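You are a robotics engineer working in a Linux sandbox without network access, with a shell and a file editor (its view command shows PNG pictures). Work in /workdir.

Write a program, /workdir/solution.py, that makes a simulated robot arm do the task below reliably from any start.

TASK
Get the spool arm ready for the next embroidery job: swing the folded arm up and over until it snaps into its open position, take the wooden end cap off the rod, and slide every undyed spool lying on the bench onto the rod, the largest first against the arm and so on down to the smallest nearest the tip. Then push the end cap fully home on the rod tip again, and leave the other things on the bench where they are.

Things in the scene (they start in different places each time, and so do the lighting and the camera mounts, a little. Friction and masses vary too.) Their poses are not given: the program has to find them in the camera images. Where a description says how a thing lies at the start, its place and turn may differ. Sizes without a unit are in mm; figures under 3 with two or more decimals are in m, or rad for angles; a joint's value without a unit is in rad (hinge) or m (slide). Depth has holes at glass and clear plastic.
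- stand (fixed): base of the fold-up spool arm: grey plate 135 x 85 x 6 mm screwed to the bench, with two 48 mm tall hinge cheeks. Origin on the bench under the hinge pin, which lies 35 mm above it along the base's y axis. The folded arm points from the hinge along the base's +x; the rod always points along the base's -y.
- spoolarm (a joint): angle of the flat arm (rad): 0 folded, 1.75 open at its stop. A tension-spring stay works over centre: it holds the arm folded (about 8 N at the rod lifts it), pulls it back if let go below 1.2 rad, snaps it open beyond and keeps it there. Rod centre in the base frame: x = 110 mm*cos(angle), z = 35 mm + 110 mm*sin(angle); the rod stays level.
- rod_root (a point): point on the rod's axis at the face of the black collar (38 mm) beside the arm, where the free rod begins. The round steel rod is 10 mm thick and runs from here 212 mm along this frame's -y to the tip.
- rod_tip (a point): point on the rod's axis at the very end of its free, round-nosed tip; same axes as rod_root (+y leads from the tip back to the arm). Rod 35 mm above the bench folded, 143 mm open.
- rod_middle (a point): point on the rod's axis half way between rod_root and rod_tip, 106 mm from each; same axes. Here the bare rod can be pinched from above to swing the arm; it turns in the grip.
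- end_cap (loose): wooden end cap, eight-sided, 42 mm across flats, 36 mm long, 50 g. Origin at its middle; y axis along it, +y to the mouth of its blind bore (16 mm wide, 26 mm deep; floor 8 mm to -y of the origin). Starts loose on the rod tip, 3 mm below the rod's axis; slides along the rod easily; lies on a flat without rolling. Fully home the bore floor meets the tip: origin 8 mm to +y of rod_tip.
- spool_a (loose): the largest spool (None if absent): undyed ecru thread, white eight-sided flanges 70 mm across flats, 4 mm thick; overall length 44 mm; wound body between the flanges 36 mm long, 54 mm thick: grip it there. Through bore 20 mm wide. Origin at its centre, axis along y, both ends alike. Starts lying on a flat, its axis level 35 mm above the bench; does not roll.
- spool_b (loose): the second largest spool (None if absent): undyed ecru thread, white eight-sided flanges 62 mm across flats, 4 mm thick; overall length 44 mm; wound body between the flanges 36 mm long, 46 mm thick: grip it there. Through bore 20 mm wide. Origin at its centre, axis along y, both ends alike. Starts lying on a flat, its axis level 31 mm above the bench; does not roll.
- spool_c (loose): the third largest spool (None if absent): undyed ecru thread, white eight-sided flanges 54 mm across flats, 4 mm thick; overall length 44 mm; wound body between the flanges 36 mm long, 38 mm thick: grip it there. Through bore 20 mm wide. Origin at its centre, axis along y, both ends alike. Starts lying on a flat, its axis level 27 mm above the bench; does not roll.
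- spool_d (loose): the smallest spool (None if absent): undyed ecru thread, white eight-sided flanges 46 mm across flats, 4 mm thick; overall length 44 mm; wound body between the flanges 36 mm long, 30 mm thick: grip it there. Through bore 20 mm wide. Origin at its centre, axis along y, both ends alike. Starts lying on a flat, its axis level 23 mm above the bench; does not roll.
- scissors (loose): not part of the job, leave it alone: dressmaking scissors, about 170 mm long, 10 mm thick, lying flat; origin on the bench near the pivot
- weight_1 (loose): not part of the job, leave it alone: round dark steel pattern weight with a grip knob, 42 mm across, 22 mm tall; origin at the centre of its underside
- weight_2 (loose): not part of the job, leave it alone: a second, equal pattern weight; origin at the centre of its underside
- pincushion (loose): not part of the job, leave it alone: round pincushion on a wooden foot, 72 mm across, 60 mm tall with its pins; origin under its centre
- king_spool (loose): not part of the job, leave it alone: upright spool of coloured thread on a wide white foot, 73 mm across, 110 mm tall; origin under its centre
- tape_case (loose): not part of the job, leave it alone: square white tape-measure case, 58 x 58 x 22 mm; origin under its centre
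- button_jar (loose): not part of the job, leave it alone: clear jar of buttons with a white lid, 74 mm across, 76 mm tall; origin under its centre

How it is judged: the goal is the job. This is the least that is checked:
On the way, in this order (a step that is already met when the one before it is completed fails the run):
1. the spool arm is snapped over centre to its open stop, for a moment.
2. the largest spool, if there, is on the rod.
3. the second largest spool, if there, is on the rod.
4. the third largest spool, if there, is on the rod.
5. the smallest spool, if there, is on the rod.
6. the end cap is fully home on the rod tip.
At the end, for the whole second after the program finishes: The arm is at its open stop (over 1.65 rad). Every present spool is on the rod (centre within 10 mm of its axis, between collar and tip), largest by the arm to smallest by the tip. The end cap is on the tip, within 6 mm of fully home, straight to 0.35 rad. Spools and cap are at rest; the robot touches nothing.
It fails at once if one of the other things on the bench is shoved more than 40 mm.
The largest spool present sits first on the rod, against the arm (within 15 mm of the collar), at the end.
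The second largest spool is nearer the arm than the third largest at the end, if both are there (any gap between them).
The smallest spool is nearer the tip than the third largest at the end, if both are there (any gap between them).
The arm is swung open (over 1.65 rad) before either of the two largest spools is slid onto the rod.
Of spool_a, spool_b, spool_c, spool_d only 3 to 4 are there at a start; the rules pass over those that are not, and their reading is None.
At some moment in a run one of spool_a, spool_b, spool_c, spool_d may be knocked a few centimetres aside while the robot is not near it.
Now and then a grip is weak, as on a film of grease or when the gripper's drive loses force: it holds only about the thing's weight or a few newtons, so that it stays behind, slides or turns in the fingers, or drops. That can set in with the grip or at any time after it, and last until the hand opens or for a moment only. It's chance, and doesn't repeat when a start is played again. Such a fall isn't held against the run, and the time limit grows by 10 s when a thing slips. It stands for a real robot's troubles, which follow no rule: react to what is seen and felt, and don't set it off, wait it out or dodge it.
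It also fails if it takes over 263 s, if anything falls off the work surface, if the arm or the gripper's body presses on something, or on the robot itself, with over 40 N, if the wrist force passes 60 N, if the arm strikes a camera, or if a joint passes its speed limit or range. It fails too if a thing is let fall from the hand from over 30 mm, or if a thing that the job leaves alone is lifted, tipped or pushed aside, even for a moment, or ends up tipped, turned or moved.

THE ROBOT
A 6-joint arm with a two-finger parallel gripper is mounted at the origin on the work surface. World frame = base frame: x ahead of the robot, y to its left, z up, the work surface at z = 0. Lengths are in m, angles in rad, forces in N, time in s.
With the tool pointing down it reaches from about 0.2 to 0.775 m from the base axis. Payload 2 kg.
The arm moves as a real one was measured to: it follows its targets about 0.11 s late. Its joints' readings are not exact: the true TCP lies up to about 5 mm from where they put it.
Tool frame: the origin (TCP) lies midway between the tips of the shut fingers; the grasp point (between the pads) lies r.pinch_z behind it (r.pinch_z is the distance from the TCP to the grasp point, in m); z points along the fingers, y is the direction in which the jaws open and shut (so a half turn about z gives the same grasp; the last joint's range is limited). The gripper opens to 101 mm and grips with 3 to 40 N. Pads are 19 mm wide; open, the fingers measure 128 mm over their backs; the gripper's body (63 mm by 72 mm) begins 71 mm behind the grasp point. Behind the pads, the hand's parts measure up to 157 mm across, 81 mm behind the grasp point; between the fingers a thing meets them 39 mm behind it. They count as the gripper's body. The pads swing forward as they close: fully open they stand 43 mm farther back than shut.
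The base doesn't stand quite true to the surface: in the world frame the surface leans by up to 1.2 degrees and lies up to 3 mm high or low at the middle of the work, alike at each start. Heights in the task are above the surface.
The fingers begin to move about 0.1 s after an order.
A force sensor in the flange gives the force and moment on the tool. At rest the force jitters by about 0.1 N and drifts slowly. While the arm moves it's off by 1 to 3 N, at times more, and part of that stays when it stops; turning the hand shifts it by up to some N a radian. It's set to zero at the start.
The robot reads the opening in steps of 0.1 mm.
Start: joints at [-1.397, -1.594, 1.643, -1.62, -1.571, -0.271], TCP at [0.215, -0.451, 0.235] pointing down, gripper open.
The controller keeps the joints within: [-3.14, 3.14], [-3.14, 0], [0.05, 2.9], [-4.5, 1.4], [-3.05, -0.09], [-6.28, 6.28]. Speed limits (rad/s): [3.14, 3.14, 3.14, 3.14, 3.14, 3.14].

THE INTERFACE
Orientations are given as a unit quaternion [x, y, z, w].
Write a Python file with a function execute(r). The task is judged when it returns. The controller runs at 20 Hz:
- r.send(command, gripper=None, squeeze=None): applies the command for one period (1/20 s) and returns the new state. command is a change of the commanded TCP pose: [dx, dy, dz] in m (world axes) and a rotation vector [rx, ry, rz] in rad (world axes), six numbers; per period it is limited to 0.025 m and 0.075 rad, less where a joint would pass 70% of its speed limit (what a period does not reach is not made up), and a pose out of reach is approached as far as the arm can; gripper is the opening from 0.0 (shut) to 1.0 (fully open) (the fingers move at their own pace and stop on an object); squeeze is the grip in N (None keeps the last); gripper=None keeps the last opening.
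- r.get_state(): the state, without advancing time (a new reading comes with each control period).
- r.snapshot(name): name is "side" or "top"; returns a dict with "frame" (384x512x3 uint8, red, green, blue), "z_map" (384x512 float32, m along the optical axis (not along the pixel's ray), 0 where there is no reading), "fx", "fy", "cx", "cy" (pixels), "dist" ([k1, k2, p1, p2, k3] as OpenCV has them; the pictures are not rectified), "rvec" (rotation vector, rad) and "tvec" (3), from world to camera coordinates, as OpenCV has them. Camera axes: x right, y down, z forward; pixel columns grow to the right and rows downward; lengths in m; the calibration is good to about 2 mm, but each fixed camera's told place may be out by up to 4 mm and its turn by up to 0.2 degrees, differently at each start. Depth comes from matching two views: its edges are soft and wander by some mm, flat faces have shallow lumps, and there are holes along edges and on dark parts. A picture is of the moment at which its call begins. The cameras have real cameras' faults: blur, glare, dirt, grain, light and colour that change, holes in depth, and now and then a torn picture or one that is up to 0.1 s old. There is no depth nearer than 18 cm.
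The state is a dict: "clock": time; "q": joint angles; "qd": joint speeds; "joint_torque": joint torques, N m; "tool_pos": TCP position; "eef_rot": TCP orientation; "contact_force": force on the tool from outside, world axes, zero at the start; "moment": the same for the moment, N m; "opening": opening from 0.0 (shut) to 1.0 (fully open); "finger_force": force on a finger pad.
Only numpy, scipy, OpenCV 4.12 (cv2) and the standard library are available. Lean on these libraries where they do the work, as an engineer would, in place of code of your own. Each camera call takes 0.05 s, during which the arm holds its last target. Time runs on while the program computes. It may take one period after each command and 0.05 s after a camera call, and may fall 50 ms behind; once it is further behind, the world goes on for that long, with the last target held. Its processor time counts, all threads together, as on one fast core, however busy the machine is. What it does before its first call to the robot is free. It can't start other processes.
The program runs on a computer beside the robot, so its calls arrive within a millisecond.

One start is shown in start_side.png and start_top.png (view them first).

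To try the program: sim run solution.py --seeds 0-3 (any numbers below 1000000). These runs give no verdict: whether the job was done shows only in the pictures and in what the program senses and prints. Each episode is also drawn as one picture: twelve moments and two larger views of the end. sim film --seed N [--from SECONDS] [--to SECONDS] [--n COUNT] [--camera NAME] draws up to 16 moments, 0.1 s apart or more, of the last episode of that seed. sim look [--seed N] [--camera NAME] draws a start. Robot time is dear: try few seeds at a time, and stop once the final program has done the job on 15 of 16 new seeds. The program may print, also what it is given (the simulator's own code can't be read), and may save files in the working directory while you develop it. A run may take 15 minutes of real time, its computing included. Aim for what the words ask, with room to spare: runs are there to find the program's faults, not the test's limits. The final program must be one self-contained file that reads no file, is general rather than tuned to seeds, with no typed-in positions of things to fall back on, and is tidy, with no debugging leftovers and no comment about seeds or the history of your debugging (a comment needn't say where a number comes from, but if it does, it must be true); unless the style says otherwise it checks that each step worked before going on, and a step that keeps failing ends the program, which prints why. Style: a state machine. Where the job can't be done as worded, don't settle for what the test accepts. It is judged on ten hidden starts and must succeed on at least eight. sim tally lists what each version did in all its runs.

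View /workdir/start_side.png

View /workdir/start_top.png

```bash
cd /workdir; ls -la; sim --help; sim run --help; sim film --help; sim look --help; nproc; python3 -c "import numpy, scipy, cv2, sys; print(sys.version, numpy.__version__, scipy.__version__)"; python3 -c "import matplotlib"
```

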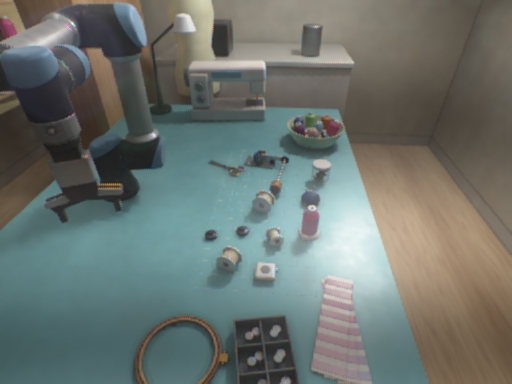

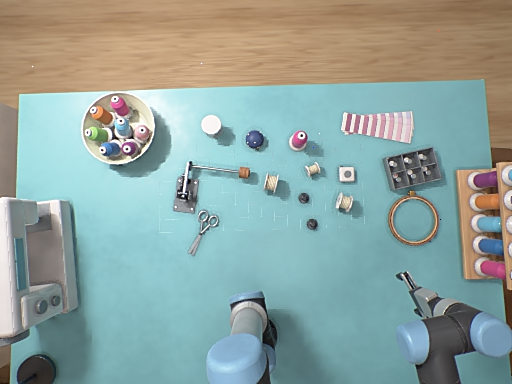

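```text
total 428
drwxr-xr-x  3 agent agent   4096 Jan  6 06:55 .
drwxr-xr-x 23 root  root    4096 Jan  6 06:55 ..
drwxr-xr-x  2 agent agent   4096 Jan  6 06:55 pics
-rw-r--r--  1 agent agent 201426 Jan  1  1970 start_side.png
-rw-r--r--  1 agent agent 218511 Jan  1  1970 start_top.png
usage: sim [-h] {run,look,film,tally} ...

positional arguments:
  {run,look,film,tally}

options:
  -h, --help            show this help message and exit
usage: sim run [-h] [--seeds SEEDS] [--film] program

positional arguments:
  program

options:
  -h, --help     show this help message and exit
  --seeds SEEDS
  --film
usage: sim film [-h] [--seed SEED] [--from START] [--to STOP] [--n N]
                [--camera CAMERA]

options:
  -h, --help       show this help message and exit
  --seed SEED
  --from START
  --to STOP
  --n N
  --camera CAMERA
usage: sim look [-h] [--seed SEED] [--camera CAMERA]

options:
  -h, --help       show this help message and exit
  --seed SEED
  --camera CAMERA
4
3.13.15 (main, Aug  5 2026, 12:25:43) [GCC 15.3.0] 2.3.5 1.16.1
Traceback (most recent call last):
  File "<string>", line 1, in <module>
    import matplotlib
ModuleNotFoundError: No module named 'matplotlib'
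```

```bash
cd /workdir; mkdir -p dev data; cat > dev/grab.py <<'E'
import numpy as np, pickle, time, os
def execute(r):
    s=r.get_state(); print(s, r.pinch_z, [a for a in dir(r) if not a.startswith('_')])
    out={'top':[], 'side':[]}
    for i in range(5):
        for c in out: out[c].append(r.snapshot(c))
    for c in out: print({k:v for k,v in out[c][0].items() if k not in('frame','z_map')})
    n=len([f for f in os.listdir('/workdir/data') if f.startswith('g')])
    pickle.dump(out,open('/workdir/data/g%d_%d.pkl'%(n,os.getpid()),'wb'))
    print('saved',n)
E
time sim run dev/grab.py --seeds 0-3; ls data pics; sim tally
```

```text
seed 0: ran (1.8 s)
  peaks (forces smoothed over 0.04 s; joint_speed as a share of its limit): {'wrist_N': 0.02, 'joint_speed': 0.0}
  printed:
    {'clock': 0.0, 'q': array([-1.397316, -1.593912,  1.643424, -1.6203  , -1.5708  , -0.271332]), 'qd': array([ 1.11995506e-03, -1.01579575e-03, -3.84161655e-03, -5.29614614e-04,
           -3.50314712e-03, -7.51817508e-05]), 'joint_torque': array([-3.15333155e-01, -2.08170538e+01, -2.25418378e+01, -2.48130579e+00,
           -2.79900795e-02,  2.07824350e-02]), 'tool_pos': array([ 0.21513329, -0.4513336 ,  0.23498785]), 'eef_rot': array([ 8.45662012e-01, -5.33718804e-01, -4.15709862e-06, -1.85081559e-06]), 'contact_force': array([0., 0., 0.]), 'moment': array([-5.11991559e-05, -7.20388480e-04,  4.35770483e-04]), 'finger_force': 0.0, 'opening': 1.0} 0.015 ['Unreachable', 'get_state', 'pinch_z', 'send', 'snapshot']
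    {'fx': 313.44800000000004, 'fy': 313.03200000000004, 'cx': 255.484, 'cy': 190.44400000000002, 'dist': array([-0.05131,  0.06301, -0.00028,  0.00131, -0.0217 ]), 'rvec': array([ 2.15943995, -2.17314105,  0.09933116]), 'tvec': array([-0.02691193,  0.54297933,  1.13929273])}
    {'fx': 312.088, 'fy': 311.704, 'cx': 254.596, 'cy': 193.084, 'dist': array([-5.351e-02,  6.217e-02,  3.000e-05,  8.800e-04, -2.040e-02]), 'rvec': array([ 2.17257451,  0.11038773, -0.03252496]), 'tvec': array([-0.53915491, -0.00862728,  1.22709813])}
    saved 1
seed 1: ran (1.8 s)
  peaks (forces smoothed over 0.04 s; joint_speed as a share of its limit): {'wrist_N': 0.02, 'joint_speed': 0.0}
  printed:
    {'clock': 0.0, 'q': array([-1.397292, -1.593888,  1.6434  , -1.620312, -1.5708  , -0.271296]), 'qd': array([-0.00110886,  0.00055536, -0.00336625,  0.00067765,  0.00269895,
            0.00273707]), 'joint_torque': array([ -0.30405588, -20.88524742, -22.51609915,  -2.47358278,
             0.02947639,   0.04840867]), 'tool_pos': array([ 0.21514657, -0.45134242,  0.23498929]), 'eef_rot': array([ 8.45658810e-01, -5.33723878e-01, -1.26948916e-07,  2.59424398e-06]), 'contact_force': array([0., 0., 0.]), 'moment': array([0.00834971, 0.00556615, 0.00314626]), 'finger_force': 0.0, 'opening': 1.0} 0.015 ['Unreachable', 'get_state', 'pinch_z', 'send', 'snapshot']
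    {'fx': 313.44800000000004, 'fy': 313.03200000000004, 'cx': 255.484, 'cy': 190.44400000000002, 'dist': array([-0.05131,  0.06301, -0.00028,  0.00131, -0.0217 ]), 'rvec': array([ 2.13741141, -2.1823129 ,  0.10596467]), 'tvec': array([-0.0068082 ,  0.5411292 ,  1.15823315])}
    {'fx': 312.088, 'fy': 311.704, 'cx': 254.596, 'cy': 193.084, 'dist': array([-5.351e-02,  6.217e-02,  3.000e-05,  8.800e-04, -2.040e-02]), 'rvec': array([ 2.18682125,  0.07160741, -0.05538623]), 'tvec': array([-0.53710874,  0.01631271,  1.22467617])}
    saved 3
seed 2: ran (1.8 s)
  peaks (forces smoothed over 0.04 s; joint_speed as a share of its limit): {'wrist_N': 0.02, 'joint_speed': 0.0}
  printed:
    {'clock': 0.0, 'q': array([-1.39728 , -1.593888,  1.643412, -1.6203  , -1.570812, -0.271284]), 'qd': array([-0.00151079, -0.00145695,  0.00143562,  0.00197468,  0.00113724,
           -0.00244511]), 'joint_torque': array([ -0.31514634, -20.93108791, -22.5438701 ,  -2.4823425 ,
            -0.02327131,  -0.03747954]), 'tool_pos': array([ 0.21514662, -0.45133242,  0.23498219]), 'eef_rot': array([ 8.45658810e-01, -5.33723878e-01, -1.26323214e-05, -2.26526891e-06]), 'contact_force': array([0., 0., 0.]), 'moment': array([-0.00012818,  0.00121303,  0.00091474]), 'finger_force': 0.0, 'opening': 1.0} 0.015 ['Unreachable', 'get_state', 'pinch_z', 'send', 'snapshot']
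    {'fx': 313.44800000000004, 'fy': 313.03200000000004, 'cx': 255.484, 'cy': 190.44400000000002, 'dist': array([-0.05131,  0.06301, -0.00028,  0.00131, -0.0217 ]), 'rvec': array([ 2.19210721, -2.15827317,  0.12970671]), 'tvec': array([-0.03777829,  0.54407558,  1.16288962])}
    {'fx': 312.088, 'fy': 311.704, 'cx': 254.596, 'cy': 193.084, 'dist': array([-5.351e-02,  6.217e-02,  3.000e-05,  8.800e-04, -2.040e-02]), 'rvec': array([ 2.21297331,  0.10202216, -0.02303072]), 'tvec': array([-0.54747791, -0.01664289,  1.22859668])}
    saved 2
seed 3: ran (1.8 s)
  peaks (forces smoothed over 0.04 s; joint_speed as a share of its limit): {'wrist_N': 0.02, 'joint_speed': 0.0}
  printed:
    {'clock': 0.0, 'q': array([-1.397292, -1.5939  ,  1.6434  , -1.6203  , -1.570776, -0.271296]), 'qd': array([-0.00204158,  0.00159757, -0.00026125,  0.00261626, -0.00145242,
           -0.00168822]), 'joint_torque': array([-3.58672019e-01, -2.10081045e+01, -2.25555859e+01, -2.42399904e+00,
            1.26885678e-03, -7.47691745e-03]), 'tool_pos': array([ 0.21515361, -0.45133625,  0.23499387]), 'eef_rot': array([ 8.45658810e-01, -5.33723878e-01,  8.76292079e-06, -5.46616647e-06]), 'contact_force': array([0., 0., 0.]), 'moment': array([-0.00657326,  0.00102955,  0.00501097]), 'finger_force': 0.0, 'opening': 1.0} 0.015 ['Unreachable', 'get_state', 'pinch_z', 'send', 'snapshot']
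    {'fx': 313.44800000000004, 'fy': 313.03200000000004, 'cx': 255.484, 'cy': 190.44400000000002, 'dist': array([-0.05131,  0.06301, -0.00028,  0.00131, -0.0217 ]), 'rvec': array([ 2.19770493, -2.14840212,  0.05834363]), 'tvec': array([-0.01468243,  0.52318489,  1.17936798])}
    {'fx': 312.088, 'fy': 311.704, 'cx': 254.596, 'cy': 193.084, 'dist': array([-5.351e-02,  6.217e-02,  3.000e-05,  8.800e-04, -2.040e-02]), 'rvec': array([ 2.17973182,  0.10480024, -0.03104741]), 'tvec': array([-0.52450113, -0.00143364,  1.20609654])}
    saved 0
4 run
data:
g0_867.pkl
g1_864.pkl
g2_866.pkl
g3_865.pkl

pics:
version 1, dev/grab.py: 4 runs, on seeds 0-3; peak wrist force 0 N, highest fall 0 mm, largest shift of a thing to be left alone 0 mm
The program as it stands hasn't run.

real	0m6.348s
user	0m0.018s
sys	0m0.004s
```

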